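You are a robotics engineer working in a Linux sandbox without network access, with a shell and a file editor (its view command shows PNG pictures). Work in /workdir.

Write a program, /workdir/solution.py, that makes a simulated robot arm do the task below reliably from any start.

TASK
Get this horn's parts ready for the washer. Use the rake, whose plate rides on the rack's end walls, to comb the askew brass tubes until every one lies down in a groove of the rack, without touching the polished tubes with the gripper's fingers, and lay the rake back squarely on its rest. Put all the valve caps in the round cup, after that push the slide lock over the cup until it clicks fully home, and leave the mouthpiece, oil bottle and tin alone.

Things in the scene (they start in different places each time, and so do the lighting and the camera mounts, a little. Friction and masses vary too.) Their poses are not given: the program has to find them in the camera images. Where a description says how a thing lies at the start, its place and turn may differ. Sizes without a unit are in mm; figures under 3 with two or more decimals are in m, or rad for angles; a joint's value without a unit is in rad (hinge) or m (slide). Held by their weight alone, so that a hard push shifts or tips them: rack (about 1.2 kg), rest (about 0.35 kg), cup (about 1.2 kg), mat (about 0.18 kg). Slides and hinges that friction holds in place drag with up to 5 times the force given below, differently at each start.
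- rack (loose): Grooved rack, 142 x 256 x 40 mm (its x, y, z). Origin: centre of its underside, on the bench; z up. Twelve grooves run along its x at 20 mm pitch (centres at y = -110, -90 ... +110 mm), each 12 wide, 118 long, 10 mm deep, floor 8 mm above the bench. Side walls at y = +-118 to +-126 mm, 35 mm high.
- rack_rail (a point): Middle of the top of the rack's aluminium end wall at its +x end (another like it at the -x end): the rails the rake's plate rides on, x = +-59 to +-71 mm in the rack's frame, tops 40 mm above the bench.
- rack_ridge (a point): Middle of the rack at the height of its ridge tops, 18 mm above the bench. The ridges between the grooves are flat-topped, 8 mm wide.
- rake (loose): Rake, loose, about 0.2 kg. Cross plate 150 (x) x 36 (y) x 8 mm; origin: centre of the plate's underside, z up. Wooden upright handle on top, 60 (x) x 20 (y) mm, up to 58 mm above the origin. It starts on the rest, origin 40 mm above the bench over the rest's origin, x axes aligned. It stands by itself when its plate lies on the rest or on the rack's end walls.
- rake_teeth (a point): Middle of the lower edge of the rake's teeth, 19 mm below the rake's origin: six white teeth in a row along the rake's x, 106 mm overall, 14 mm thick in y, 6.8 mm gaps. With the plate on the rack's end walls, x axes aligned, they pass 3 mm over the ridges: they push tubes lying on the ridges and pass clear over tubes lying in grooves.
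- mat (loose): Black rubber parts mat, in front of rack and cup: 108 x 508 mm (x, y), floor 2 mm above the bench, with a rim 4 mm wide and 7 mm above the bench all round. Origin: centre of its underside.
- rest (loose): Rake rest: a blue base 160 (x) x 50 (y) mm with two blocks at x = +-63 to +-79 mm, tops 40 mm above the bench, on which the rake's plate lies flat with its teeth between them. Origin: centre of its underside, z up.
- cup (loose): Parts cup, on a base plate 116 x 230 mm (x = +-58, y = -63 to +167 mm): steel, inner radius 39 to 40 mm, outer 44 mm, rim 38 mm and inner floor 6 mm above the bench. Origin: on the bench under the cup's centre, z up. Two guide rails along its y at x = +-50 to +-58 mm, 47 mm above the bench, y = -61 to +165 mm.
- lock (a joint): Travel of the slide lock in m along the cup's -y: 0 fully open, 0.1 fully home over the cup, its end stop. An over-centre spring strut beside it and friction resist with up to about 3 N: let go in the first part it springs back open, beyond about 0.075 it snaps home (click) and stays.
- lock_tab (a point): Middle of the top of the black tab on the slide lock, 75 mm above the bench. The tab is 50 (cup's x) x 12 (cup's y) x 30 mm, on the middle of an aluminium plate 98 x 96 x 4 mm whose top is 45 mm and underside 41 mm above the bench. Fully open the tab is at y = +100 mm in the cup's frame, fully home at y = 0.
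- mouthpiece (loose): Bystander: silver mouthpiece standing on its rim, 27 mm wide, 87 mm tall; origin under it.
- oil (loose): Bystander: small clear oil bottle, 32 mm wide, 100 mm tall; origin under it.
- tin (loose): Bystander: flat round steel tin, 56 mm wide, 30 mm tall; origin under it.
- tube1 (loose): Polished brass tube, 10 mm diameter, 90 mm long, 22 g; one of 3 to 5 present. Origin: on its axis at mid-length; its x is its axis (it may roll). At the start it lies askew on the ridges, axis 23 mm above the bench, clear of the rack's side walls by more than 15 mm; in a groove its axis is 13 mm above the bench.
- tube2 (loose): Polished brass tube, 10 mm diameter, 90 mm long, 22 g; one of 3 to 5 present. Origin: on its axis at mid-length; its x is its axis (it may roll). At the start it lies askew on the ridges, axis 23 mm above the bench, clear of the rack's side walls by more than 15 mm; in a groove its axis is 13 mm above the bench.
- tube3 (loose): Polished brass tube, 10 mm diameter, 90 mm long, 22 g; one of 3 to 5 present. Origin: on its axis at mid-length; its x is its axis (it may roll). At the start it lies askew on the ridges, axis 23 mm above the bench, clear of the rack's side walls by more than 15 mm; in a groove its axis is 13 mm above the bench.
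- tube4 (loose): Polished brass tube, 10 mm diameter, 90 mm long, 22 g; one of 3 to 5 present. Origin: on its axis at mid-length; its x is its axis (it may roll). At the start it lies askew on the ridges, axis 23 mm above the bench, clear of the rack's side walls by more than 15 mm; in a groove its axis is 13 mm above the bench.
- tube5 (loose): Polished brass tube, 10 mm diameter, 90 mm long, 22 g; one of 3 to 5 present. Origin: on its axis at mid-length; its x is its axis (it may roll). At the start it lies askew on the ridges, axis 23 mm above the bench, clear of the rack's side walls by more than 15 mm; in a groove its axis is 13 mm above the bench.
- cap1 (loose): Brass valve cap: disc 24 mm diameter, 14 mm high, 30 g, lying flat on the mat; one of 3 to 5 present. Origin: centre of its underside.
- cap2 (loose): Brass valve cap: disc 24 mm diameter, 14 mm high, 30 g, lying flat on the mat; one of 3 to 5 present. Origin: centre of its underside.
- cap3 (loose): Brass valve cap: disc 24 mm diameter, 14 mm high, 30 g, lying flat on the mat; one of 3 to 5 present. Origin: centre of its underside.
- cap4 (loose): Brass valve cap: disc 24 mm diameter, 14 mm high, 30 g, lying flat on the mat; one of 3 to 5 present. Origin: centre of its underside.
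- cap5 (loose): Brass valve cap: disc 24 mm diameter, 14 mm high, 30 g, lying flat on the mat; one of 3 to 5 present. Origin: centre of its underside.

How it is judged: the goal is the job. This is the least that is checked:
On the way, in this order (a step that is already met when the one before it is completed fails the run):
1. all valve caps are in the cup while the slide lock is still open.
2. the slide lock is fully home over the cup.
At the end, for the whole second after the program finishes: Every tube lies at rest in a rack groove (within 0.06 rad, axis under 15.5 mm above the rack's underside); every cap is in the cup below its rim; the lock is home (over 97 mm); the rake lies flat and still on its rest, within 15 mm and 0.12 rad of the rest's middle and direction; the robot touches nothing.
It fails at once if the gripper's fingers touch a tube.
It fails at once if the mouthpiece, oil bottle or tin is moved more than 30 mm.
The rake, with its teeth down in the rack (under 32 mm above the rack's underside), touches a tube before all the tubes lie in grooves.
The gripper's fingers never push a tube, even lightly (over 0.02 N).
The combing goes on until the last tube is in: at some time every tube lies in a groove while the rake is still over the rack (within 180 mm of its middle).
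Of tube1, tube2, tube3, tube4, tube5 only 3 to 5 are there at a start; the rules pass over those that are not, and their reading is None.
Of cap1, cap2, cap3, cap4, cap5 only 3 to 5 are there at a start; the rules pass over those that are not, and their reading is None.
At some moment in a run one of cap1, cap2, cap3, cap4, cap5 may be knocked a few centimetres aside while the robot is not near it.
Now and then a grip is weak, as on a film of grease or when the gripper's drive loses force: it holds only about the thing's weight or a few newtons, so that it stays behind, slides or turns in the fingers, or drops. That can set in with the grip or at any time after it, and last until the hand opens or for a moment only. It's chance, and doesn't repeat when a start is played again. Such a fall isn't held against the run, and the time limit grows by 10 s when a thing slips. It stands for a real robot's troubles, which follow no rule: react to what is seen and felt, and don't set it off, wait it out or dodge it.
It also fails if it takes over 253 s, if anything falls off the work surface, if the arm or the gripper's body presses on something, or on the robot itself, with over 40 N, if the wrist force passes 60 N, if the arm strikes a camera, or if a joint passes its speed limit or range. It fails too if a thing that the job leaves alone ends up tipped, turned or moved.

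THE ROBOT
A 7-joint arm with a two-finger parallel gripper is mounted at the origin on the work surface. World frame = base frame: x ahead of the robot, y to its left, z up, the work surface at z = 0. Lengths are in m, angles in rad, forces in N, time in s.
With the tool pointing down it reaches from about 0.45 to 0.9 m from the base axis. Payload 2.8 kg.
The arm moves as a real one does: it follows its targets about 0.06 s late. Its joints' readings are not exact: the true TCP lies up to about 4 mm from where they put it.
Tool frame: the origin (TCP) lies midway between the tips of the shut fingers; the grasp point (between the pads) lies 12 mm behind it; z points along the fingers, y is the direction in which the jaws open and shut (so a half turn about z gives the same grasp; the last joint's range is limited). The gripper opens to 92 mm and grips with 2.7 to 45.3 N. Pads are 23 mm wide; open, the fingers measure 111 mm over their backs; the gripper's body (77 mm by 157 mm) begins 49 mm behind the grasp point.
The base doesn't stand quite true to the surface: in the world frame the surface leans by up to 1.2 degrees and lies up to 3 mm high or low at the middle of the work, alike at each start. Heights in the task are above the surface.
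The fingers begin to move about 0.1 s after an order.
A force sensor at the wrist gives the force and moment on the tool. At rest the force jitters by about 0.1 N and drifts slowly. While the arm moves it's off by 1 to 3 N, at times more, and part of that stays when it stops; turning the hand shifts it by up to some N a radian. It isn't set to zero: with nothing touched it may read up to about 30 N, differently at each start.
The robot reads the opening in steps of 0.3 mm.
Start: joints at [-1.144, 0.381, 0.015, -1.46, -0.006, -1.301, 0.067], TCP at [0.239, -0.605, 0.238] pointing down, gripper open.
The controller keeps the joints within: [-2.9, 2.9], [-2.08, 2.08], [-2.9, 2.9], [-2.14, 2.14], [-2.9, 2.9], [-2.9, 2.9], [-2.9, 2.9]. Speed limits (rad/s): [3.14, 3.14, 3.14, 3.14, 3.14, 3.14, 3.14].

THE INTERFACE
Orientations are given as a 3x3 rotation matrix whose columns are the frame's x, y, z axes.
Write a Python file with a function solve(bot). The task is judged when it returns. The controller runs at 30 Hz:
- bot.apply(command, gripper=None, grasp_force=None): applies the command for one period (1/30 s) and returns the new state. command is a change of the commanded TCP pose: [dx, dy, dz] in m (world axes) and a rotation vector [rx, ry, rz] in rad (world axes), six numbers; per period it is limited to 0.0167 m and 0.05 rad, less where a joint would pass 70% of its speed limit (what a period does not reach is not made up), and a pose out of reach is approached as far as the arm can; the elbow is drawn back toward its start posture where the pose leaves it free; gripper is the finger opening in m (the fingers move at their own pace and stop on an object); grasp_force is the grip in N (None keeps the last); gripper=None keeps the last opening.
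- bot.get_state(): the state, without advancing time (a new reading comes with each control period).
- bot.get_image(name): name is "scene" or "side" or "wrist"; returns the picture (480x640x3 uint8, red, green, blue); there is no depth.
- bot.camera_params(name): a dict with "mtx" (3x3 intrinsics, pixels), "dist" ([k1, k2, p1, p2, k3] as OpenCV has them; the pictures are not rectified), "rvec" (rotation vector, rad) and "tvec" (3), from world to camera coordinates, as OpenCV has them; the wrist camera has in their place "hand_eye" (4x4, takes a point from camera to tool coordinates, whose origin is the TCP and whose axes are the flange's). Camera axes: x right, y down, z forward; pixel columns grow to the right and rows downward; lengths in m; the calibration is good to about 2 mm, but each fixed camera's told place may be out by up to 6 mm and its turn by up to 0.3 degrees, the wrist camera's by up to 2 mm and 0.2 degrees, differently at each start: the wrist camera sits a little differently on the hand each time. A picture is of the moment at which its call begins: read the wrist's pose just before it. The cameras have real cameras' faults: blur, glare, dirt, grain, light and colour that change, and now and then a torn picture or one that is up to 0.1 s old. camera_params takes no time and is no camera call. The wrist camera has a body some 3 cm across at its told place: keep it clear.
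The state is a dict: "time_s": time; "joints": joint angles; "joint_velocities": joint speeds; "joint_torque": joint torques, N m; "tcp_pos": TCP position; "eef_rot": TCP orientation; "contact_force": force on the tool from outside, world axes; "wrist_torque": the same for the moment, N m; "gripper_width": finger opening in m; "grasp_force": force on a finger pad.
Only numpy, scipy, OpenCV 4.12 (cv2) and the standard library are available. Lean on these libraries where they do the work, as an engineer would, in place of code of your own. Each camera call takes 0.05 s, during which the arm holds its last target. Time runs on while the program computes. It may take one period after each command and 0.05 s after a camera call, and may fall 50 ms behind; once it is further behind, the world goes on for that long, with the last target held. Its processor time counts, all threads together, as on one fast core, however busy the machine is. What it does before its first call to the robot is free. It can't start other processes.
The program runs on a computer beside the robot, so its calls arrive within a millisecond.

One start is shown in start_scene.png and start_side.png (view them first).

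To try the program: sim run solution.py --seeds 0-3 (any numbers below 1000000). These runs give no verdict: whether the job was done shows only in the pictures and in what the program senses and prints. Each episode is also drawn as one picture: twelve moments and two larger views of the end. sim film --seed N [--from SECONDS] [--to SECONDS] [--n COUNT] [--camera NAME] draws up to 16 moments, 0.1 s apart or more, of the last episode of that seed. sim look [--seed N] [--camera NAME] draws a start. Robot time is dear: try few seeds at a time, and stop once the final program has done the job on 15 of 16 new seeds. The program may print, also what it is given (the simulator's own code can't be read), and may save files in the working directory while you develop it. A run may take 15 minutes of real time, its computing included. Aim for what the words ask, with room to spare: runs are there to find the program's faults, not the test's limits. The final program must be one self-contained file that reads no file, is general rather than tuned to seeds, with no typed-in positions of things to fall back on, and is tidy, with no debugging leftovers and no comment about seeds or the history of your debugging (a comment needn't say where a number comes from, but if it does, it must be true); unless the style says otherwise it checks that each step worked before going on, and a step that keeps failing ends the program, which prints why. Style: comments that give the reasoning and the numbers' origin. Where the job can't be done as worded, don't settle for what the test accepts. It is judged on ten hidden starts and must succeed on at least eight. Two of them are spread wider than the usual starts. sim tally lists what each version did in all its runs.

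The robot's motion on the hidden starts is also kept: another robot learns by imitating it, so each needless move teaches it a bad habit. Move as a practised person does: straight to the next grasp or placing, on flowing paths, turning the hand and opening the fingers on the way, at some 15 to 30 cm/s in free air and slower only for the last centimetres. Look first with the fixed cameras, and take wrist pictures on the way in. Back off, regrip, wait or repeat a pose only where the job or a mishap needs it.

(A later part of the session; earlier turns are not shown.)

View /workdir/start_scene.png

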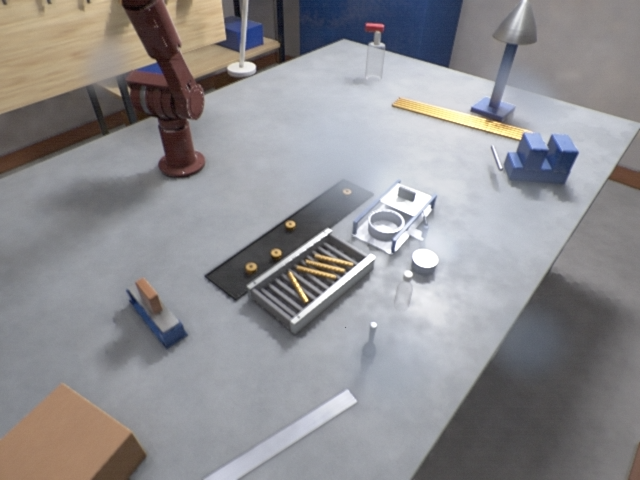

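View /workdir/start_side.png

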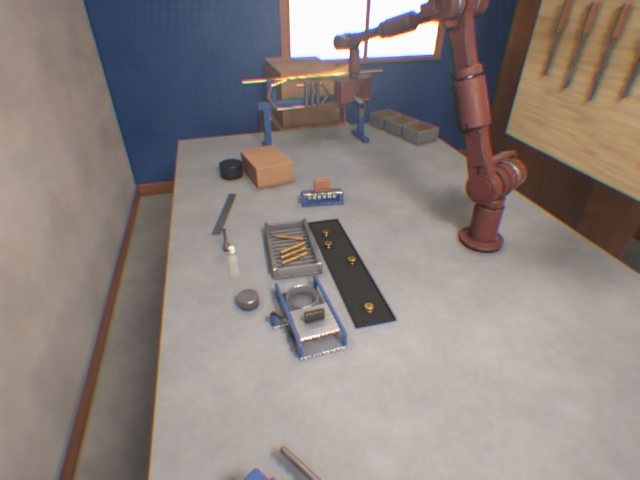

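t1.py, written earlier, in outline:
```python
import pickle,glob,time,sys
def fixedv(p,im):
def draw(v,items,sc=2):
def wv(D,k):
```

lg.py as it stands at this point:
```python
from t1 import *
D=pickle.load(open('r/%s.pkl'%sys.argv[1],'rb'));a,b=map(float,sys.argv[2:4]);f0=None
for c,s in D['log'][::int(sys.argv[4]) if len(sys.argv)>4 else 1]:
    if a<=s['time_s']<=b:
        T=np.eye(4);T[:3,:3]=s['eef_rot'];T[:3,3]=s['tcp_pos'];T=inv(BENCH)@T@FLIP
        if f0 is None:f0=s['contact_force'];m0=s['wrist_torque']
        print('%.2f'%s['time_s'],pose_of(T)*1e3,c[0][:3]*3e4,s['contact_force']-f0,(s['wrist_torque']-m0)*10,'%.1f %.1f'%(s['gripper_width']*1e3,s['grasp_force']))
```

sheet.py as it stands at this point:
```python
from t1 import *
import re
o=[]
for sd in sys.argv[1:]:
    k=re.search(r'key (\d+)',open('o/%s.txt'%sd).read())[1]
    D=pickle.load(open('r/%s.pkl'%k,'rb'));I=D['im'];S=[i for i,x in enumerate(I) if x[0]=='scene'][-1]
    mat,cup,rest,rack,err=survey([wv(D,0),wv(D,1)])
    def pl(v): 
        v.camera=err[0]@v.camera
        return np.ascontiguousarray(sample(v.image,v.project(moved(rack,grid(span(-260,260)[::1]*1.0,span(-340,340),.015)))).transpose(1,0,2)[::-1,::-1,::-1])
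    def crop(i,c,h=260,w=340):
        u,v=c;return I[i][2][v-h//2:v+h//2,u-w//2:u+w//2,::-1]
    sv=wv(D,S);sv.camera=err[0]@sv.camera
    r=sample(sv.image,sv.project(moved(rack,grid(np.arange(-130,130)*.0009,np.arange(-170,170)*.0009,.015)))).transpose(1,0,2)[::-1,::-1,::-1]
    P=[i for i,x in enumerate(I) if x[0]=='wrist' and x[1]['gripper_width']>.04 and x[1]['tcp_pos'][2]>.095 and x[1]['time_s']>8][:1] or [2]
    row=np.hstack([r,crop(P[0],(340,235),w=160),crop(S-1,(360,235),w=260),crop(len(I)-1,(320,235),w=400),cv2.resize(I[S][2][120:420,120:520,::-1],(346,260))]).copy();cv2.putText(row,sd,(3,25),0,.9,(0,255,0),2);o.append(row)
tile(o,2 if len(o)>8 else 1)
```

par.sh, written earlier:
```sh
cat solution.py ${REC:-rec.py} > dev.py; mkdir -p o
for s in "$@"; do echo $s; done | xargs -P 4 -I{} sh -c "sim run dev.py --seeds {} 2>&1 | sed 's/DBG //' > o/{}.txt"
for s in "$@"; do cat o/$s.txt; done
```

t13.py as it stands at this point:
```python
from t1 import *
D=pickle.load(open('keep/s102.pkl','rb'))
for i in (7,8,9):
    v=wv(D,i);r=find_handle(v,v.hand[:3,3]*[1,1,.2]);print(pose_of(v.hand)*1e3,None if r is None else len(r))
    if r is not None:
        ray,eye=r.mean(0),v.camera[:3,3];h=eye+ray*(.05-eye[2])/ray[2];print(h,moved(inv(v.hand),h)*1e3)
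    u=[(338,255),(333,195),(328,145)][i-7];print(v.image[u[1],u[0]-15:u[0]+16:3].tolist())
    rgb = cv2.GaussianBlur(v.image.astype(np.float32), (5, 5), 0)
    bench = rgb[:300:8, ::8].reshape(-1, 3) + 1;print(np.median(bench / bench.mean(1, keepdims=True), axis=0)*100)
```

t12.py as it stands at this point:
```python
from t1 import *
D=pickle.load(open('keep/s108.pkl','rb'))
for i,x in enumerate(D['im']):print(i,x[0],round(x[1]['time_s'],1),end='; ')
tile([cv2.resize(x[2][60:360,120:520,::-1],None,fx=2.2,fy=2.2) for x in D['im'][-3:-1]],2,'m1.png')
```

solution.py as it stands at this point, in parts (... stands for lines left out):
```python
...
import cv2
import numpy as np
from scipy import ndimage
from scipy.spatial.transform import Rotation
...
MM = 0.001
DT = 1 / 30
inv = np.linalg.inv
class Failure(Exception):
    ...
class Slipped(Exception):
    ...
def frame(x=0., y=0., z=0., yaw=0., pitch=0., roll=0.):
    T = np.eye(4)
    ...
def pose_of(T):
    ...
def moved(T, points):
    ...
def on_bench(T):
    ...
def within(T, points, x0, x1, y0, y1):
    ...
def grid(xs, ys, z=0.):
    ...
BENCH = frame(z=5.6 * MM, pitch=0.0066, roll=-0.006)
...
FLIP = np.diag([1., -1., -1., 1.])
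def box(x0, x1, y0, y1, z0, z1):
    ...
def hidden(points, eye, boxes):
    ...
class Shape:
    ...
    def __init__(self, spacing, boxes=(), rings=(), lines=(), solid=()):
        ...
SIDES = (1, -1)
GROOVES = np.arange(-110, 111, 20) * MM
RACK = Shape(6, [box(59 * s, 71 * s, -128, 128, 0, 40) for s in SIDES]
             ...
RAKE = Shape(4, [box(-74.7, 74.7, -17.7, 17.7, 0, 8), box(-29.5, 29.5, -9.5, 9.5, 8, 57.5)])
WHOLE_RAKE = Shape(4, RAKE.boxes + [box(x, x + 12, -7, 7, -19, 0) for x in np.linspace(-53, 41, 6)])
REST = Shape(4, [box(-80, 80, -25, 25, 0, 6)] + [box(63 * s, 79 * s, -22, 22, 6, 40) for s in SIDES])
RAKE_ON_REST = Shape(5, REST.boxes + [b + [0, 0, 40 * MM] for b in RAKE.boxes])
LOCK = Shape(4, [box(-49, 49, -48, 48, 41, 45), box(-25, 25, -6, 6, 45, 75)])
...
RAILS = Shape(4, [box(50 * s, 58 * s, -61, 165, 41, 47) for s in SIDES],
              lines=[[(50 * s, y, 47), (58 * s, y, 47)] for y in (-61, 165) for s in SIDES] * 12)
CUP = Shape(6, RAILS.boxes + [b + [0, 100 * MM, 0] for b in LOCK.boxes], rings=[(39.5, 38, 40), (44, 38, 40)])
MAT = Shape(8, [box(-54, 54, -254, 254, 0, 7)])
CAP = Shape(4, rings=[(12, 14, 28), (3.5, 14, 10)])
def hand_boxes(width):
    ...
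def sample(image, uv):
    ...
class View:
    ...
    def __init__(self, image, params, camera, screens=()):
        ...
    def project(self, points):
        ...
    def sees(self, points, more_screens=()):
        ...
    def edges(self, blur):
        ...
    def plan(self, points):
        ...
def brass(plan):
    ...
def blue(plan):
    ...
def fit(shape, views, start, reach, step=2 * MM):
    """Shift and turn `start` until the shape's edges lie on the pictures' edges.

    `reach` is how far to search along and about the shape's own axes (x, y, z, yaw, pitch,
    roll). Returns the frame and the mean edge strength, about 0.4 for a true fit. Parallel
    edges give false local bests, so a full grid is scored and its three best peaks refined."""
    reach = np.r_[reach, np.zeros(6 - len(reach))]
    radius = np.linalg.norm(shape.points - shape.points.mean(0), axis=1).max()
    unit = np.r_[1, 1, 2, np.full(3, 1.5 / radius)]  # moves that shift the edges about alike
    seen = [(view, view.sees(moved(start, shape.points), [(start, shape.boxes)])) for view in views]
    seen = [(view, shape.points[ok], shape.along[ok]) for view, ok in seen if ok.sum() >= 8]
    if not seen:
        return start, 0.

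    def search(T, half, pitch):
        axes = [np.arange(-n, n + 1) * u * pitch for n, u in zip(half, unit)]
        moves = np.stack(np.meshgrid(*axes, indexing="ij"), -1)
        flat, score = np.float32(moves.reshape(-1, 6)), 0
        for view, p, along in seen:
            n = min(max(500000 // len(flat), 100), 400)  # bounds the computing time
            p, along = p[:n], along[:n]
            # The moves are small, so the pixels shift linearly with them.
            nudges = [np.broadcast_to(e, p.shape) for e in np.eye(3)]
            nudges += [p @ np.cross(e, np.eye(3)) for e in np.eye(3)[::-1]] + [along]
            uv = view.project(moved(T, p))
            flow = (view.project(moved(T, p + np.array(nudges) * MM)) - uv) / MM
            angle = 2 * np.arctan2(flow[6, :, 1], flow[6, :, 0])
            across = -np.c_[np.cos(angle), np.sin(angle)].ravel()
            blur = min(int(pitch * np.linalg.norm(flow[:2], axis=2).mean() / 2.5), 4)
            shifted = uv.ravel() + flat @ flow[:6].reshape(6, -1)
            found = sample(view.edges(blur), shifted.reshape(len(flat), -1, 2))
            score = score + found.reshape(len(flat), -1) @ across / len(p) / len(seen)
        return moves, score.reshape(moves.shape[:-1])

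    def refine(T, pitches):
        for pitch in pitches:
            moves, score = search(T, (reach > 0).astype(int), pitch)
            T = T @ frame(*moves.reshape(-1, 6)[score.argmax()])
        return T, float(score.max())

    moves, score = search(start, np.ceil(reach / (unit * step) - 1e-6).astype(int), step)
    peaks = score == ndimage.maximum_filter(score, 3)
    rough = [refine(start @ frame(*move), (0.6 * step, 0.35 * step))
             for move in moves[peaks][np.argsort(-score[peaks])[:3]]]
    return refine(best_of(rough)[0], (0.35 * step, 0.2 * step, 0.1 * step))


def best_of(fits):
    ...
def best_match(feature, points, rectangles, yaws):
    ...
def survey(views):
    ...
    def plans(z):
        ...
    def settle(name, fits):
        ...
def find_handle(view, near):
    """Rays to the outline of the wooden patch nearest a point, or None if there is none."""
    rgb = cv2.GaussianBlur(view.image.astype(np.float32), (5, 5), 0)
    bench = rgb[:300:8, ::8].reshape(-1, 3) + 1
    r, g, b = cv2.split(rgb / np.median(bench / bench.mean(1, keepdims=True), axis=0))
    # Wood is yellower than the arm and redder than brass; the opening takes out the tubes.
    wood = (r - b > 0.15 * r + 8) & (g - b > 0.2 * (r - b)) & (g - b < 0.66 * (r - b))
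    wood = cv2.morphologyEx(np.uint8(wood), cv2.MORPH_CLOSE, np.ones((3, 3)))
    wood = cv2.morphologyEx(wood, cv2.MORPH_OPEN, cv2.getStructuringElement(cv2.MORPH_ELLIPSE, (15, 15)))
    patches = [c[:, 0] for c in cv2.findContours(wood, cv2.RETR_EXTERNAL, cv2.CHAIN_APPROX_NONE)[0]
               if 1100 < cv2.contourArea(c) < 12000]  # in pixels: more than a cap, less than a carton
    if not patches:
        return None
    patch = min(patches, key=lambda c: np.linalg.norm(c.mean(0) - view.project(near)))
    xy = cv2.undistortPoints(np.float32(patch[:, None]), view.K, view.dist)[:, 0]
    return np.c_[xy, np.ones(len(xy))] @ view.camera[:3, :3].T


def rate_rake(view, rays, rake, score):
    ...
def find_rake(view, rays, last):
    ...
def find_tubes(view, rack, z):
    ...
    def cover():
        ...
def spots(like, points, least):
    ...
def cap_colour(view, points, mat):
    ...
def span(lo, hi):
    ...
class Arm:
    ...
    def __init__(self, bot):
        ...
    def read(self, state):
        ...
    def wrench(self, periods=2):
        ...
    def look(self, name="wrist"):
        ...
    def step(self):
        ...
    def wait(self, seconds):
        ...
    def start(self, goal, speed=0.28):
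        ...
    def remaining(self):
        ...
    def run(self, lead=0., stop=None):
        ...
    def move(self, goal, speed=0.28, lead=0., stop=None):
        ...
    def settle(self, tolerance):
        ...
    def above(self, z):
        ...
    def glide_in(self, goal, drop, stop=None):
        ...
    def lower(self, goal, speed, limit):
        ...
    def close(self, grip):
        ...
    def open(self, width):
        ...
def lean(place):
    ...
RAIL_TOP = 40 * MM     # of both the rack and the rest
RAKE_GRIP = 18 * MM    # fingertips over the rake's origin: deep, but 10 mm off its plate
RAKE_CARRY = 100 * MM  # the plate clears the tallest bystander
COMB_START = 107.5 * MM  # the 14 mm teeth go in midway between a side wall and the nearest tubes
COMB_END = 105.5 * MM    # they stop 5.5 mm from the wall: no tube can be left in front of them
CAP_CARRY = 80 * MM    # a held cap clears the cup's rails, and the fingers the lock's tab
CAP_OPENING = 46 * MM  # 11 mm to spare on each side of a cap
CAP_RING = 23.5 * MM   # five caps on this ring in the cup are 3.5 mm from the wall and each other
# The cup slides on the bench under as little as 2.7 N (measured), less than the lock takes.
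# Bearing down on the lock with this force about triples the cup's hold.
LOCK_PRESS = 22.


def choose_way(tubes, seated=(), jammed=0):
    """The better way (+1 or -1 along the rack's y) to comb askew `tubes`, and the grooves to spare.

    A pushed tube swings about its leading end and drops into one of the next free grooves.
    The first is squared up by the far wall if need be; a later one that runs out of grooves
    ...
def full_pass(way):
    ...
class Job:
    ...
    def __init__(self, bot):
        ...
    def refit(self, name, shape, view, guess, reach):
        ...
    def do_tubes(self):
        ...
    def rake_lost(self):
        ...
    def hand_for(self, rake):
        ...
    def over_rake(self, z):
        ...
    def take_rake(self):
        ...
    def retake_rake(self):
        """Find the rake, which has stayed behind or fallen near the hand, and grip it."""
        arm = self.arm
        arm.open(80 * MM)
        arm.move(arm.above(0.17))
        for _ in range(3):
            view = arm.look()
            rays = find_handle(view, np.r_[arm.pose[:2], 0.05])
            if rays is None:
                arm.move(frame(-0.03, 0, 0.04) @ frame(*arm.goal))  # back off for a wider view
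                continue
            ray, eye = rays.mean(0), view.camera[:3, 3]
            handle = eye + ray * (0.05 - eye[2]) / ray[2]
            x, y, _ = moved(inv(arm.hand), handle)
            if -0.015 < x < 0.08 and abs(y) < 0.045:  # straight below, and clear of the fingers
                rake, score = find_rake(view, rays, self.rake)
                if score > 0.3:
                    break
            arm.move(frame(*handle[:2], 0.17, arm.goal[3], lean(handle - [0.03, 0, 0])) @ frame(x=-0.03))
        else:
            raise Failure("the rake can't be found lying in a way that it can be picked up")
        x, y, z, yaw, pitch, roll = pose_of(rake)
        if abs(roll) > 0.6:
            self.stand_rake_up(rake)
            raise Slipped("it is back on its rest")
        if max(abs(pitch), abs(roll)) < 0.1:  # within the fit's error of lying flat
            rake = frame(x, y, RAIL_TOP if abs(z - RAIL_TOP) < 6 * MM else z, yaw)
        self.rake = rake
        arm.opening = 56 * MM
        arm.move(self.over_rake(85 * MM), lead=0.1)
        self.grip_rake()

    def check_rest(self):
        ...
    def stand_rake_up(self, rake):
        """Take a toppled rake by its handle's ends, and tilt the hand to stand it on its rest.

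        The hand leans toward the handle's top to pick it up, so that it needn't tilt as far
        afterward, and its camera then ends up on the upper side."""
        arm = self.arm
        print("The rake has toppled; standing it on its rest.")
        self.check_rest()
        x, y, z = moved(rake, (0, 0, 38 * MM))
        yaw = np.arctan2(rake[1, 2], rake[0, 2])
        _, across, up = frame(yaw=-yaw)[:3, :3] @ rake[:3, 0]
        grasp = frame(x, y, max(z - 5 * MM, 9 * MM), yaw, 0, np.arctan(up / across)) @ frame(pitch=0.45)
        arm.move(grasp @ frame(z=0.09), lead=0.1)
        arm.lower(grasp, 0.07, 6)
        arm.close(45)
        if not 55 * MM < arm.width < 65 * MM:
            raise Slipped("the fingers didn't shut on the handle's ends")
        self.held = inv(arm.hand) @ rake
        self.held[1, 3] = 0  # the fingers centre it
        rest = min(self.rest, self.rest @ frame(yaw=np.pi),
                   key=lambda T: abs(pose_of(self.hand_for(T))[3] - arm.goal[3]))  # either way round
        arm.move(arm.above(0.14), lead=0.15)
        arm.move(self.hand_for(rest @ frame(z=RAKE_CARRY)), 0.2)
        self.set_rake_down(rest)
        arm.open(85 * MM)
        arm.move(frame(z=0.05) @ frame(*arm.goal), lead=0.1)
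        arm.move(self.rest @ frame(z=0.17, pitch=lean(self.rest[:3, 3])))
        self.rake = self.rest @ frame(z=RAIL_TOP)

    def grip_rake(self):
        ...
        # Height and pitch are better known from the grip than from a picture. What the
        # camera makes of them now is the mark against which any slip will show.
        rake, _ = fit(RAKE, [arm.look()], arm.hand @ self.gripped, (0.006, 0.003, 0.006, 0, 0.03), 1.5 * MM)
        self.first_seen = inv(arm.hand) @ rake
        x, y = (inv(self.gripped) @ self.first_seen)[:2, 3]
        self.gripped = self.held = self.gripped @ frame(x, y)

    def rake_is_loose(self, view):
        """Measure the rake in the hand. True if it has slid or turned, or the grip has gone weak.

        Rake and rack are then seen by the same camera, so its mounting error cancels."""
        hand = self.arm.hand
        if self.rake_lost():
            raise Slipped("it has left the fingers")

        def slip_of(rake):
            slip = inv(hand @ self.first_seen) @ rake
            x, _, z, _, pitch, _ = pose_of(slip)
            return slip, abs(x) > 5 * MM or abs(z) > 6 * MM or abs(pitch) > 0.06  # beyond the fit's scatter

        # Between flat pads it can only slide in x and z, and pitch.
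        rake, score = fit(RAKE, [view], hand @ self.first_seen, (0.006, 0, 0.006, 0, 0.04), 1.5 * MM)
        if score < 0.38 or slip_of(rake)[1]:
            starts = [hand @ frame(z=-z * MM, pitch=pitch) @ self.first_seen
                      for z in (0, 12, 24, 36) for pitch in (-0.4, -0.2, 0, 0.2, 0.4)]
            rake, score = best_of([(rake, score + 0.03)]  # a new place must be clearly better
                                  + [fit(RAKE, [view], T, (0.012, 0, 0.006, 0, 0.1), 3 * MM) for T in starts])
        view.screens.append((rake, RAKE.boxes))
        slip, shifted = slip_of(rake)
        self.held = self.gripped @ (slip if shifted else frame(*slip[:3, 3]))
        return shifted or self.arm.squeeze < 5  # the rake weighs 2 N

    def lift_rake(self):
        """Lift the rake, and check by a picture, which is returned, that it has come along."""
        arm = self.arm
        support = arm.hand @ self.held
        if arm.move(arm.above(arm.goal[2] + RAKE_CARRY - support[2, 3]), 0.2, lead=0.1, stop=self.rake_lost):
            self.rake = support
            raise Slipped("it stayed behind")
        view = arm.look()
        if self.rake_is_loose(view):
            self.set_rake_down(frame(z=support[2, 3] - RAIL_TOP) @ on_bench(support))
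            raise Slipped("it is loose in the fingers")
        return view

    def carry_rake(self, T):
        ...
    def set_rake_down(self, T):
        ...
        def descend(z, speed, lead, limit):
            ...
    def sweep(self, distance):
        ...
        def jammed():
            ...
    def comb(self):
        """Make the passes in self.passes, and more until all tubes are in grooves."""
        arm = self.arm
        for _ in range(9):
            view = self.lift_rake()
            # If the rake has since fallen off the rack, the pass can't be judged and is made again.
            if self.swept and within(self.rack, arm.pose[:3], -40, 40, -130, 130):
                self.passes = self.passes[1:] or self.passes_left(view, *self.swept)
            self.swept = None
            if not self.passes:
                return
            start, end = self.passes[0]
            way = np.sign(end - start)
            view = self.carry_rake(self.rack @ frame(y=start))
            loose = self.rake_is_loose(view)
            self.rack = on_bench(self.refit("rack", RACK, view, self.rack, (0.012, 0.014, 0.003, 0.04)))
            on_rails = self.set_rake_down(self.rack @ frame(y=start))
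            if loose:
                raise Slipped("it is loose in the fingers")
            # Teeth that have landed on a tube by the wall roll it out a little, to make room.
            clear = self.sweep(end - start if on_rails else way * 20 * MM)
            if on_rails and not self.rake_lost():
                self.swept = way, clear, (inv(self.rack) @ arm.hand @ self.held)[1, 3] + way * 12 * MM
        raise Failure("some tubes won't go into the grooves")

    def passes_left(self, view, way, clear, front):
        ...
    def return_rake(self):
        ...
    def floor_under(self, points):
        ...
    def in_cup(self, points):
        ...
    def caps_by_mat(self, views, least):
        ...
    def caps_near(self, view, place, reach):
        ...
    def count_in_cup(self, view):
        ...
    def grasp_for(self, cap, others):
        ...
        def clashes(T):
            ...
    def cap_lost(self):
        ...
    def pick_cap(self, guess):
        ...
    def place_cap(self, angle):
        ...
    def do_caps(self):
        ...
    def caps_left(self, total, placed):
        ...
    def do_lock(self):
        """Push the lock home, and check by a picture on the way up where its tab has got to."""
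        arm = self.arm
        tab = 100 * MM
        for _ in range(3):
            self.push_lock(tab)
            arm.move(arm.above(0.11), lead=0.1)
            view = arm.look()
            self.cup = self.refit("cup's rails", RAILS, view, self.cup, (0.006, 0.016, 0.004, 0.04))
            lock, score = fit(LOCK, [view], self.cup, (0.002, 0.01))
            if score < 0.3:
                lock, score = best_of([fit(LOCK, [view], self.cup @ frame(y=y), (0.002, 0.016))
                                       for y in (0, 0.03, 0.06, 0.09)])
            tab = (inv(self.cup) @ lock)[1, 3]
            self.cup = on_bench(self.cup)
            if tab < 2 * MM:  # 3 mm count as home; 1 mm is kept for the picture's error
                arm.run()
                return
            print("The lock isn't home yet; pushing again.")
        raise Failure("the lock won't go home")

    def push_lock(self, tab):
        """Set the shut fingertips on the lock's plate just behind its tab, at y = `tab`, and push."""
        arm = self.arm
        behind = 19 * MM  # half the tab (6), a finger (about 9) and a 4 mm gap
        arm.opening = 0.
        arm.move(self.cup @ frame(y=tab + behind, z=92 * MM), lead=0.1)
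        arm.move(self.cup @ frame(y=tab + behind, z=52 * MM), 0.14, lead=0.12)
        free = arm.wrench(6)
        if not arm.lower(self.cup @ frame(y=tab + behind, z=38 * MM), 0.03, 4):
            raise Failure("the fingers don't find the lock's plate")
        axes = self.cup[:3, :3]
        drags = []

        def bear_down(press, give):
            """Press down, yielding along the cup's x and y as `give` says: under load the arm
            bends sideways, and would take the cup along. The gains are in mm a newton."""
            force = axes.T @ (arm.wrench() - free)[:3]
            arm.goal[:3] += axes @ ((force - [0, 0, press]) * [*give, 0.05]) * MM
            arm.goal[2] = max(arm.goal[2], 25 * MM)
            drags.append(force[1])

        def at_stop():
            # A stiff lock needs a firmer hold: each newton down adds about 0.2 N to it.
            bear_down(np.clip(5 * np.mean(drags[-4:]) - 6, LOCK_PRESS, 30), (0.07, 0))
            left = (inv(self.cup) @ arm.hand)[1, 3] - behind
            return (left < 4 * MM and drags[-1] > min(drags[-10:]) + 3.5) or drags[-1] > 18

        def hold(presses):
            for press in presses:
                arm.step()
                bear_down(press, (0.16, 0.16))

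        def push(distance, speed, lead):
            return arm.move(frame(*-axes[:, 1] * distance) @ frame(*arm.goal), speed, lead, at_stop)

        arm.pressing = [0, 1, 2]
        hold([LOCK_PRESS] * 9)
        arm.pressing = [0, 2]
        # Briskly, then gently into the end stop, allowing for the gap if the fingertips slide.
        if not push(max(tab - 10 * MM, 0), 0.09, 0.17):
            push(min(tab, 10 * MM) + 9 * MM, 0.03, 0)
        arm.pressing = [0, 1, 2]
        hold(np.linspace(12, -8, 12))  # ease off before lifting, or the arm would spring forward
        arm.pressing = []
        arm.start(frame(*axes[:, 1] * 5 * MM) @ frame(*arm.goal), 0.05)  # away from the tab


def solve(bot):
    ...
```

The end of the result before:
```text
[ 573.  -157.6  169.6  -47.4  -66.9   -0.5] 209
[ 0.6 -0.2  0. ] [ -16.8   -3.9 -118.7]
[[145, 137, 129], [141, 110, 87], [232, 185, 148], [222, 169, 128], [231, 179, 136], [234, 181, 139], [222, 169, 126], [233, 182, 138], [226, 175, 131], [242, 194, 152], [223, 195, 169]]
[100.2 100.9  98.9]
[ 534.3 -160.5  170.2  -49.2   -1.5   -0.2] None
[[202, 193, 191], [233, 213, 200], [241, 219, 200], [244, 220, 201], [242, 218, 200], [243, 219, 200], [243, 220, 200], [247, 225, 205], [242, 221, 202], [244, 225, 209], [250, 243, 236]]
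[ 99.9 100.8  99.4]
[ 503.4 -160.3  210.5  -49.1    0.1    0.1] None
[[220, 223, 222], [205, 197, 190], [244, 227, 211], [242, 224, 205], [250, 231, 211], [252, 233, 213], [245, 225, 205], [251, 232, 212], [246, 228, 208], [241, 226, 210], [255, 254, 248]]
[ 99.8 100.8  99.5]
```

```bash
cd /workdir && cp keep/sol_dbg.py keep/sol_dbg_old.py && python3 - <<'E'
s=open('solution.py').read()
def rep(a,b):
    global s
    assert s.count(a)==1,a
    s=s.replace(a,b)
# grid guard
rep('''    moves, score = search(start, np.ceil(reach / (unit * step) - 1e-6).astype(int), step)
''','''    while np.prod(2 * np.ceil(reach / (unit * step)) + 1) > 20000:  # cv2.remap takes under 32767 rows
        step *= 1.2
    moves, score = search(start, np.ceil(reach / (unit * step) - 1e-6).astype(int), step)
''')
rep("r - b > 0.15 * r + 8","r - b > 0.1 * r + 6")
rep('''    # Wood is yellower than the arm and redder than brass; the opening takes out the tubes.
''','''    # Wood, even when pale with glare, is yellower than the arm and redder than brass.
    # The opening takes out the tubes.
''')
open('solution.py','w').write(s)
E
cat > t13.py <<'E'
from t1 import *
D=pickle.load(open('keep/s102.pkl','rb'))
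last=frame(.574,-.155,.04,-.047)
for i in (7,8,9):
    v=wv(D,i);r=find_handle(v,v.hand[:3,3]*[1,1,.2]);T,s=fit(WHOLE_RAKE,[v],last,(.01,.015,.004,.1));print(pose_of(T)*1e3,s,r is not None and rate_rake(v,r,T,s)[1])
    T,s=find_rake(v,r,last);print('  ',pose_of(T)*1e3,s)
    T,s=find_rake(v,r,frame(.3));print('  ',pose_of(T)*1e3,s)
    print('  false',[round(fit(WHOLE_RAKE,[v],last@frame(y=y),(.01,.015,.004,.1))[1],2) for y in (.04,.08,.12,.16,.2,-.13)])
# lock check over all recordings
import os
for f in glob.glob('r/*.pkl')+['keep/s108.pkl']:
    D=pickle.load(open(f,'rb'));I=D['im']
    if len(I)<12 or I[-1][0]!='wrist' or I[-1][1]['gripper_width']>.003: continue
    try: mat,cup,rest,rack,err=survey([wv(D,0),wv(D,1)])
    except Exception as e: continue
    S=[i for i,x in enumerate(I) if x[0]=='scene'][-1]
    cup,s0=fit(CUP,[wv(D,S-1)],cup,(.02,.02,.004,.05));cup=on_bench(cup)
    for i in range(S+2,len(I)):
        v=wv(D,i);c,s=fit(RAILS,[v],cup@frame(y=-.012),(.008,.028,.004,.06));l,s2=fit(LOCK,[v],c,(.002,.02))
        print(f,i,'%.2f'%s0,pose_of(inv(cup)@c)[:4]*1e3,'%.2f tab %.1f %.2f'%(s,(inv(c)@l)[1,3]*1e3,s2))
E
python3 t13.py
```

```text
[ 572.3 -158.9   35.6  -47.     0.     0. ] 0.5548988580703735 0.5548988580703735
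   [ 572.3 -158.9   35.6  -47.     0.     0. ] 0.5548988580703735
   [ 572.3 -159.1   36.   -46.4    0.    -9.8] 0.5609475374221802
  false [0.37, 0.31, 0.23, 0.13, 0.14, 0.17]
[ 571.8 -158.9   35.   -47.     0.     0. ] 0.40032151341438293 0.40032151341438293
   [ 572.  -158.7   34.9  -46.7  -15.7   37. ] 0.3912738263607025
   [ 572.  -158.7   34.9  -46.7  -15.7   37. ] 0.3912738263607025
  false [0.23, 0.19, 0.16, 0.18, 0.13, 0.14]
[ 572.2 -158.7   35.8  -47.     0.     0. ] 0.4091331362724304 0.0
   [ 240.8  -90.6   58.4 -204.5  253.1  386. ] 0.020158185860589414
   [ 240.8  -90.6   58.4 -204.5  253.1  386. ] 0.020158185860589414
  false [0.27, 0.25, 0.23, 0.2, 0.2, 0.17]
r/3989704.pkl 17 0.48 [ -2.7  -4.   -0.6 -17.7] 0.51 tab 0.0 0.53
r/3768722.pkl 22 0.50 [  1.6 -30.5  -3.   -2.4] 0.49 tab 17.1 0.59
r/3768722.pkl 23 0.50 [  1.5 -30.5  -2.6  -2.4] 0.49 tab 17.3 0.58
r/3768722.pkl 24 0.50 [  1.6 -30.5  -2.6  -2.4] 0.49 tab 17.3 0.58
r/3961724.pkl 17 0.43 [-0.  -0.2  4.4 -8.3] 0.52 tab -0.2 0.56
r/3922851.pkl 22 0.48 [ -1.5  -2.5   0.  -17.7] 0.50 tab 0.2 0.62
r/4124230.pkl 17 0.41 [ -0.4  -3.   -1.  -14.2] 0.46 tab -0.0 0.50
r/3917281.pkl 20 0.49 [ -0.7  -1.3  -3.  -14.2] 0.48 tab 0.0 0.62
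r/3917281.pkl 21 0.49 [ -0.3  -2.    1.4 -15.4] 0.43 tab 1.0 0.56
r/3917281.pkl 22 0.49 [ -1.   -2.7  -3.  -14.2] 0.46 tab 0.0 0.62
keep/s108.pkl 22 0.50 [  1.6 -30.5  -3.   -2.4] 0.49 tab 17.1 0.59
keep/s108.pkl 23 0.50 [  1.5 -30.5  -2.6  -2.4] 0.49 tab 17.3 0.58
keep/s108.pkl 24 0.50 [  1.6 -30.5  -2.6  -2.4] 0.49 tab 17.3 0.58
```

```bash
cd /workdir && python3 - <<'E'
s=open('solution.py').read()
def rep(a,b):
    global s
    assert s.count(a)==1,a
    s=s.replace(a,b)
rep('''        arm.move(arm.above(0.17))
        for _ in range(3):
''','''        arm.move(arm.above(0.17))
        for _ in range(4):
''')
rep('''            if rays is None:
                arm.move(''','''            if rays is None:  # with the handle bleached by glare, the edges alone must be clear
                rake, score = fit(WHOLE_RAKE, [view], self.rake, (0.01, 0.015, 0.004, 0.1))
                if score > 0.38:
                    break
                arm.move(''')
rep("if -0.015 < x < 0.08 and","if -0.03 < x < 0.08 and")
rep("abs(z - RAIL_TOP) < 6 * MM","abs(z - RAIL_TOP) < 9 * MM")
rep('''            slip = inv(hand @ self.first_seen) @ rake
            x, _, z, _, pitch, _ = pose_of(slip)
            return slip, abs(x) > 5 * MM or abs(z) > 6 * MM or abs(pitch) > 0.06  # beyond the fit's scatter
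''','''            # The grip and the first picture each have their errors: only what both show counts.
            slips = [pose_of(inv(hand @ mark) @ rake) for mark in (self.gripped, self.first_seen)]
            x, _, z, _, pitch, _ = np.median([*slips, np.zeros(6)], axis=0)
            shifted = abs(x) > 5 * MM or abs(z) > 6 * MM or abs(pitch) > 0.07  # beyond the fit's scatter
            return frame(x, 0, z, 0, pitch * shifted), shifted
''')
rep("self.gripped @ (slip if shifted else frame(*slip[:3, 3]))","self.gripped @ slip")
rep('''        for _ in range(9):
            view = self.lift_rake()
''','''        on_rails = True
        for _ in range(9):
            view = self.lift_rake()
''')
rep('''            on_rails = self.set_rake_down(self.rack @ frame(y=start))
            if loose:
                raise Slipped("it is loose in the fingers")
''','''            last_time, on_rails = on_rails, self.set_rake_down(self.rack @ frame(y=start))
            if loose:
                raise Slipped("it is loose in the fingers")
            if not on_rails and not last_time:
                raise Slipped("it hangs so that it won't sit on the rails")
''')
rep('''# The cup slides on the bench under as little as 2.7 N (measured), less than the lock takes.
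# Bearing down on the lock with this force about triples the cup's hold.
LOCK_PRESS = 22.
''','''# The lock takes 4 to 7 N, but the bench holds the 12 N cup with only a fifth of its load (both
# measured). So the fingers bear down on the lock as they push it, staying under the 40 N limit.
LOCK_PRESS, MOST_PRESS = 26., 35.
''')
rep('''            # A stiff lock needs a firmer hold: each newton down adds about 0.2 N to it.
            bear_down(np.clip(5 * np.mean(drags[-4:]) - 6, LOCK_PRESS, 30), (0.07, 0))
''','''            # A stiff lock needs a firmer hold: this keeps the bench's hold some 40% above the drag.
            bear_down(np.clip(7 * np.mean(drags[-4:]) - 10, LOCK_PRESS, MOST_PRESS), (0.07, 0))
''')
rep("[*give, 0.05]","[*give, 0.075]")
rep("arm.goal[2] = max(arm.goal[2], 25 * MM)","arm.goal[2] = max(arm.goal[2], 15 * MM)  # the arm gives 1.5 to 3 N a millimetre")
rep("hold([LOCK_PRESS] * 9)","hold([LOCK_PRESS + 3] * 10)  # aiming high gets there sooner")
rep("min(tab, 10 * MM) + 9 * MM","min(tab, 10 * MM) + 12 * MM")
rep('''            self.cup = self.refit("cup's rails", RAILS, view, self.cup, (0.006, 0.016, 0.004, 0.04))
''','''            # The cup may have slid along with the lock, so the lock is measured against its rails.
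            self.cup = self.refit("cup's rails", RAILS, view, self.cup @ frame(y=-0.02), (0.008, 0.03, 0.004, 0.06))
''')
rep('''            lock, score = fit(LOCK, [view], self.cup, (0.002, 0.01))
            if score < 0.3:
                lock, score = best_of([fit(LOCK, [view], self.cup @ frame(y=y), (0.002, 0.016))
                                       for y in (0, 0.03, 0.06, 0.09)])
''','''            lock, score = best_of([fit(LOCK, [view], self.cup @ frame(y=y), (0.002, 0.016))
                                   for y in (0, 0.03, 0.06, 0.09)])
            if score < 0.25:
                raise Failure("the wrist camera can't make out the lock")
''')
rep("            if tab < 2 * MM:  #","            if abs(tab) < 2 * MM:  #")
open('solution.py','w').write(s)
E
cat > dbg.py <<'E'

def _wrap(cls,name,show):
    f=getattr(cls,name)
    def g(s,*a,**k):
        r=f(s,*a,**k);print(name,'t=%.1f'%s.arm.bot.get_state()['time_s'],show(s,a,r));return r
    setattr(cls,name,g)
_wrap(Job,'refit',lambda s,a,r:(a[0],pose_of(inv(a[3])@r)[:4]*1e3))
_wrap(Job,'rake_is_loose',lambda s,a,r:(r,pose_of(inv(s.gripped)@s.held)[[0,2,4]]*1e3))
_wrap(Job,'set_rake_down',lambda s,a,r:(r,pose_of(inv(a[0])@s.arm.hand@s.held)[:3]*1e3))
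_wrap(Job,'sweep',lambda s,a,r:r)
_wrap(Job,'push_lock',lambda s,a,r:(a[0]*1e3,pose_of(inv(s.cup)@s.arm.hand)*1e3))
E
cat rec.py dbg.py > rec2.py; REC=rec2.py sh par.sh 102 108 | sed 's/array//g; s/np.[A-Za-z0-9]*_*//g' | cut -c1-170
```

```text
seed 102: ran (36.9 s, 0.38 s of it while the program computed)
  peaks (forces smoothed over 0.04 s; joint_speed as a share of its limit): {'wrist_N': 32.71, 'joint_speed': 0.19}
  printed:
    refit t=2.8 ('rake', ([-3.1, -1.2, -4.6,  5.1]))
    rake_is_loose t=4.5 (False, ([-0.1, -0.3,  0. ]))
    rake_is_loose t=6.4 (False, ([-0.2,  0. ,  0. ]))
    refit t=6.4 ('rack', ([ 1.6, -1.7, -2.4, 12.2]))
    set_rake_down t=7.4 (, ([ 0.3,  0.8, 39.4]))
    sweep t=11.5 True
    rake_is_loose t=12.1 (False, ([-0.1,  0. ,  0. ]))
    refit t=12.1 ('rack', ([-1. ,  1.2, -4. , -3.1]))
    rake_is_loose t=13.3 (False, ([-0.,  0.,  0.]))
    set_rake_down t=14.2 (, ([-0.1, -0.1, 40. ]))
    refit t=19.9 ('cup', ([ 2.1,  1.5, -3.8, 17.8]))
    refit t=25.3 ('cup', ([-0.2,  0.4, -4.4,  0. ]))
    refit t=29.9 ('cup', ([ 0.2, -0.9, -3.6,  0. ]))
    push_lock t=35.0 (100.0, ([-4. , 13.8, 44.4, -3.7, 10.8, -5.8]))
    refit t=35.5 ("cup's rails", ([ -4.4,  16.4,  -3.4, -20.1]))
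    Done: tubes in their grooves, rake on its rest, caps in the cup, lock home.
    key 4173940
seed 102 drawn, picture: /workdir/pics/film_65_102.png
1 run
seed 108: ran (48.33 s, 0.32 s of it while the program computed)
  peaks (forces smoothed over 0.04 s; joint_speed as a share of its limit): {'wrist_N': 32.51, 'joint_speed': 0.24}
  printed:
    refit t=2.4 ('rake', ([-8.7, -8. , -3.4,  5.1]))
    rake_is_loose t=4.2 (False, ([-0.2, -1.5,  0. ]))
    rake_is_loose t=6.4 (False, ([-0.3, -2.1,  0. ]))
    refit t=6.4 ('rack', ([ 1.8, -0.1, -2.8,  2. ]))
    set_rake_down t=7.5 (, ([ 0.5,  2.3, 37.2]))
    sweep t=9.9 False
    rake_is_loose t=10.5 (False, ([-0.5, -0.5,  0. ]))
    refit t=10.5 ('rack', ([-0.2, -5.5, -3. , -2. ]))
    A tube isn't in its groove yet; combing again.
    rake_is_loose t=11.5 (False, ([-0.3, -2.1,  0. ]))
    refit t=11.5 ('rack', ([-0.2,  0.6, -3. ,  0. ]))
    set_rake_down t=12.5 (, ([ 0.5,  1.1, 37.6]))
    sweep t=16.6 True
    rake_is_loose t=17.1 (False, ([-0.2, -1.9,  0. ]))
    refit t=17.1 ('rack', ([ 0.3, -1.1, -2.6,  0. ]))
    rake_is_loose t=19.4 (False, ([-0. , -1.2,  0. ]))
    set_rake_down t=20.4 (, ([-0. , -0.2, 38.9]))
    refit t=26.2 ('cup', ([ 1.7,  3.8, -4. , -5.6]))
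    refit t=31.8 ('cup', ([-0.2, -0.3, -3.4,  0. ]))
    refit t=36.4 ('cup', ([-0.2, -0.1, -3. , -2.2]))
    refit t=41.4 ('cup', ([-0. ,  0.2, -3.4,  2.2]))
    push_lock t=46.4 (100.0, ([-3.5, 12.3, 44.4, -3.8,  9.2, -7.6]))
    refit t=46.9 ("cup's rails", ([ -5.2,  14.9,  -3. , -20.1]))
    Done: tubes in their grooves, rake on its rest, caps in the cup, lock home.
    key 3768722
seed 108 drawn, picture: /workdir/pics/film_66_108.png
1 run
```

```bash
cd /workdir && python3 lg.py 3768722 43.8 47.3 2 | cut -c1-150; python3 sheet.py 102 108
```

View /workdir/m.png

```text
43.85 [639.7 283.   48.3 -85.1   2.1  -2.5] [ -1.6  10.6 -26.3] [0. 0. 0.] [0. 0. 0.] 0.6 0.0
43.92 [640.  283.7  46.8 -84.5   0.4  -1.1] [ -3.6  10.6 -28.8] [-0.6  0.7 -0. ] [ 0.6  0.3 -0.2] 0.6 0.0
43.98 [640.1 284.3  44.9 -83.8  -0.9  -0.3] [ -4.4   9.3 -29.9] [-0.2  0.5 -0.4] [ 0.6  0.2 -0.1] 0.6 0.0
44.05 [640.  284.4  44.4 -82.5  -1.1  -1.6] [ -4.3   7.8 -32.5] [-1.7 -1.   8.4] [-2.3  3.3 -0.1] 0.6 4.2
44.12 [640.1 284.4  44.4 -81.2  -1.7  -2.8] [-10.   -9.6 -44.8] [-2.7 -1.5  9.4] [-3.3  5.  -0.3] 0.6 4.8
44.18 [640.  284.4  44.3 -81.   -2.5  -2.5] [-12.2  -9.8 -42.7] [-3.6 -1.3 14.9] [-2.8  6.9 -0.4] 0.6 7.6
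44.25 [640.1 284.4  44.1 -80.2  -4.1  -1.7] [-21.6  -9.9 -25.7] [-6.2 -1.2 23.4] [-3.2 11.7 -0.6] 0.6 11.8
44.32 [640.  284.4  44.1 -78.5  -8.4  -1.3] [-28.2  -9.1 -12. ] [-4.2 -0.4 22.5] [-1.3  8.3 -0.5] 0.6 11.4
44.38 [640.  284.4  44.1 -77.5 -12.5   0.1] [-15.   -7.5 -15.2] [-1.8  0.6 22.1] [ 0.2  3.8 -0.5] 0.6 11.1
44.45 [640.  284.4  44.1 -77.8 -14.1   1.5] [ -3.9 -11.   -8.9] [-1.6  0.1 22.5] [-0.5  3.6 -0.4] 0.6 11.3
44.52 [640.  284.4  44.1 -77.3 -14.6   2.1] [ -7.  -43.7  -7.5] [-1.7 -0.  22.6] [-0.6  3.7 -0.5] 0.6 11.3
44.58 [639.9 284.4  44.1 -74.8 -16.3   4.8] [ -8.7 -79.   -6.3] [-0.2  0.9 23.5] [ 0.5  0.8 -0.6] 0.6 11.8
44.65 [639.9 284.3  44.1 -75.7 -18.6  13.8] [ -8.6 -90.   -3.9] [ 0.6  4.6 22.1] [ 8.1 -1.4 -0.5] 0.6 11.1
44.72 [639.7 281.6  44.1 -73.7 -20.   16.7] [  -5.2 -101.1   -8.4] [ 1.9  6.  22.4] [10.1 -3.2 -0.6] 0.6 11.1
44.78 [639.2 276.2  44.1 -73.  -19.5  16.7] [  -4.8 -101.1   -6.9] [ 0.9  6.6 24.2] [10.4 -0.9 -0.7] 0.6 12.1
44.85 [638.7 270.2  44.  -73.1 -18.6  16.4] [  -7.2 -100.9   -4.6] [-0.9  6.9 25.4] [10.8  1.1 -0.7] 0.6 12.8
44.92 [638.2 264.1  44.  -73.1 -18.1  16. ] [ -10.4 -100.7  -10.9] [-0.8  6.7 27.2] [11.1  2.6 -0.8] 0.6 13.7
44.98 [637.7 258.   43.9 -73.3 -17.9  15.7] [ -10.4 -100.7   -8.9] [-2.5  6.9 28.4] [11.5  4.3 -0.9] 0.6 14.7
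45.05 [637.1 251.7  43.9 -73.5 -17.7  15.3] [ -13.1 -100.4   -7. ] [-2.6  7.  30. ] [11.5  5.4 -0.8] 0.6 15.5
45.12 [636.6 245.3  43.9 -73.8 -17.7  14.7] [ -13.6 -100.4   -3.4] [-3.1  6.7 31.6] [11.4  5.9 -0.8] 0.6 15.9
45.18 [636.  238.4  43.8 -74.4 -17.6  13.6] [ -14.7 -100.2    1.3] [-2.9  6.3 31.1] [10.8  5.5 -0.9] 0.6 16.0
45.25 [635.3 231.2  43.9 -75.1 -17.4  12.2] [ -13.8 -100.3    4.2] [-2.4  7.  31. ] [ 9.9  4.9 -0.8] 0.6 15.8
45.32 [634.7 223.6  43.9 -76.2 -16.8  10.4] [ -13.  -100.4    5.3] [-2.3  5.9 30.8] [ 8.7  4.2 -0.6] 0.6 15.5
45.38 [634.  215.8  43.9 -77.5 -16.    8.4] [ -12.  -100.4    4.2] [-1.8  4.7 29.7] [ 7.5  3.9 -0.5] 0.6 15.3
45.45 [633.3 208.1  43.9 -78.8 -15.    6.4] [ -9.8 -89.6   8.6] [-0.7  4.  30. ] [ 6.6  3.4 -0.5] 0.6 14.9
45.52 [632.7 200.9  43.9 -80.4 -13.7   4.2] [ -6.1 -49.9   8.9] [-0.9  3.3 28.8] [ 5.6  2.8 -0.3] 0.6 14.3
45.58 [632.3 195.9  43.9 -81.9 -12.5   2.5] [ -4.7 -33.1   5.6] [-1.3  3.2 27.5] [ 4.9  2.5 -0.2] 0.6 13.9
45.65 [632.  193.3  43.9 -81.8 -12.1   2. ] [ -4.9 -35.1   3. ] [-0.8  3.7 27.3] [ 5.2  2.5 -0.2] 0.6 13.8
45.72 [631.9 191.2  43.9 -81.3 -11.7   1.7] [ -4.8 -34.6   2.6] [-0.8  3.5 27.1] [ 5.1  1.7 -0.2] 0.6 13.6
45.78 [631.6 188.8  43.9 -81.  -11.2   1.2] [ -3.8 -33.7   2.2] [-0.5  3.4 26.6] [ 5.1  1.2 -0.4] 0.6 13.4
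45.85 [631.4 186.4  43.9 -80.9 -10.5   0.6] [ -3.9 -32.3   0.9] [ 0.1  3.5 26.1] [ 5.1  0.9 -0.3] 0.6 13.4
45.92 [631.3 184.7  43.9 -81.2  -9.8   1.4] [ -2.4 -31.1   0.2] [ 0.8  6.1 24.3] [10.  -0.8 -0.3] 0.6 12.3
45.98 [631.2 184.4  43.9 -80.3  -9.5   3.1] [ -0.7 -36.3  -3.7] [ 1.1  8.1 24.7] [13.  -1.7 -0.5] 0.6 12.6
46.05 [631.1 183.1  43.9 -79.8  -9.    2.4] [ 3.5 33.7 29.5] [ 0.   5.9 25.5] [10.3  0.1 -0.3] 0.6 12.9
46.12 [631.  182.9  44.  -80.6  -8.2   1.7] [ 6.9 23.5 36. ] [ 4.   5.6 19.5] [ 9.1 -6.9 -0.2] 0.6 10.0
46.18 [629.7 182.   44.2 -82.7  -3.   -1.9] [19.7 20.7 29.2] [ 3.4  3.  13.3] [ 5.  -5.5 -0.3] 0.6 6.9
46.25 [628.  181.1  44.2 -84.1   2.9  -5.2] [17.  10.3 27.2] [ 2.2  2.4 11.3] [ 3.1 -4.5 -0.7] 0.6 6.0
46.32 [627.6 180.9  44.3 -84.2   6.   -6.4] [11.6  9.  28.1] [2.5 2.6 6.5] [ 3.8 -5.9 -0.4] 0.6 3.5
46.38 [626.9 180.6  44.4 -84.3   9.2  -7.6] [12.8  8.8 26.6] [2.  2.1 3.8] [ 2.6 -4.7 -0.1] 0.6 2.2
46.45 [626.  180.3  44.5 -84.1  12.6  -8.8] [-3.9 22.4 11.6] [2.  1.2 1.9] [ 1.8 -4.5 -0. ] 0.6 1.4
46.52 [625.  180.1  44.6 -85.   16.5  -9.9] [ 3.  47.2 71.4] [1.5 1.2 1.3] [ 1.4 -3.2 -0.1] 0.6 0.9
46.58 [622.7 179.5  45.7 -88.4  25.4 -13.3] [  9.3  37.5 146.1] [-0.4  0.4 -2.2] [ 0.1 -0.  -0.1] 0.6 0.0
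46.65 [621.2 181.1  53.6 -87.7  31.7 -15.3] [ 12.3  13.4 203.3] [-0.3  1.3 -2. ] [ 0.8  0.1 -0.1] 0.6 0.0
46.72 [622.9 183.7  67.2 -85.1  27.6 -13. ] [ 12.2  12.1 216.3] [-0.4  0.6 -0.3] [0.6 0.1 0. ] 0.6 0.0
46.78 [625.  186.1  82.2 -82.7  22.  -10.3] [  6.4  11.9 179. ] [-0.7  0.6 -0. ] [ 0.6  0.1 -0.1] 0.6 0.0
46.85 [625.9 187.3  94.9 -81.5  19.6  -8.8] [  2.3  11.5 109. ] [-1.2  0.9  0.5] [ 0.6  0.1 -0. ] 0.6 0.0
46.97 [626.8 188.3 105.6 -81.   16.3  -6.8] [-1.  11.  38.9] [ 0.1  0.8 -0.1] [ 0.7 -0.3 -0.1] 0.6 0.0
47.03 [626.1 188.4 106.5 -81.5  17.7  -6.7] [-1.7 10.8  1.6] [-0.7  0.3 -0.5] [0.5 0.3 0. ] 0.6 0.0
```

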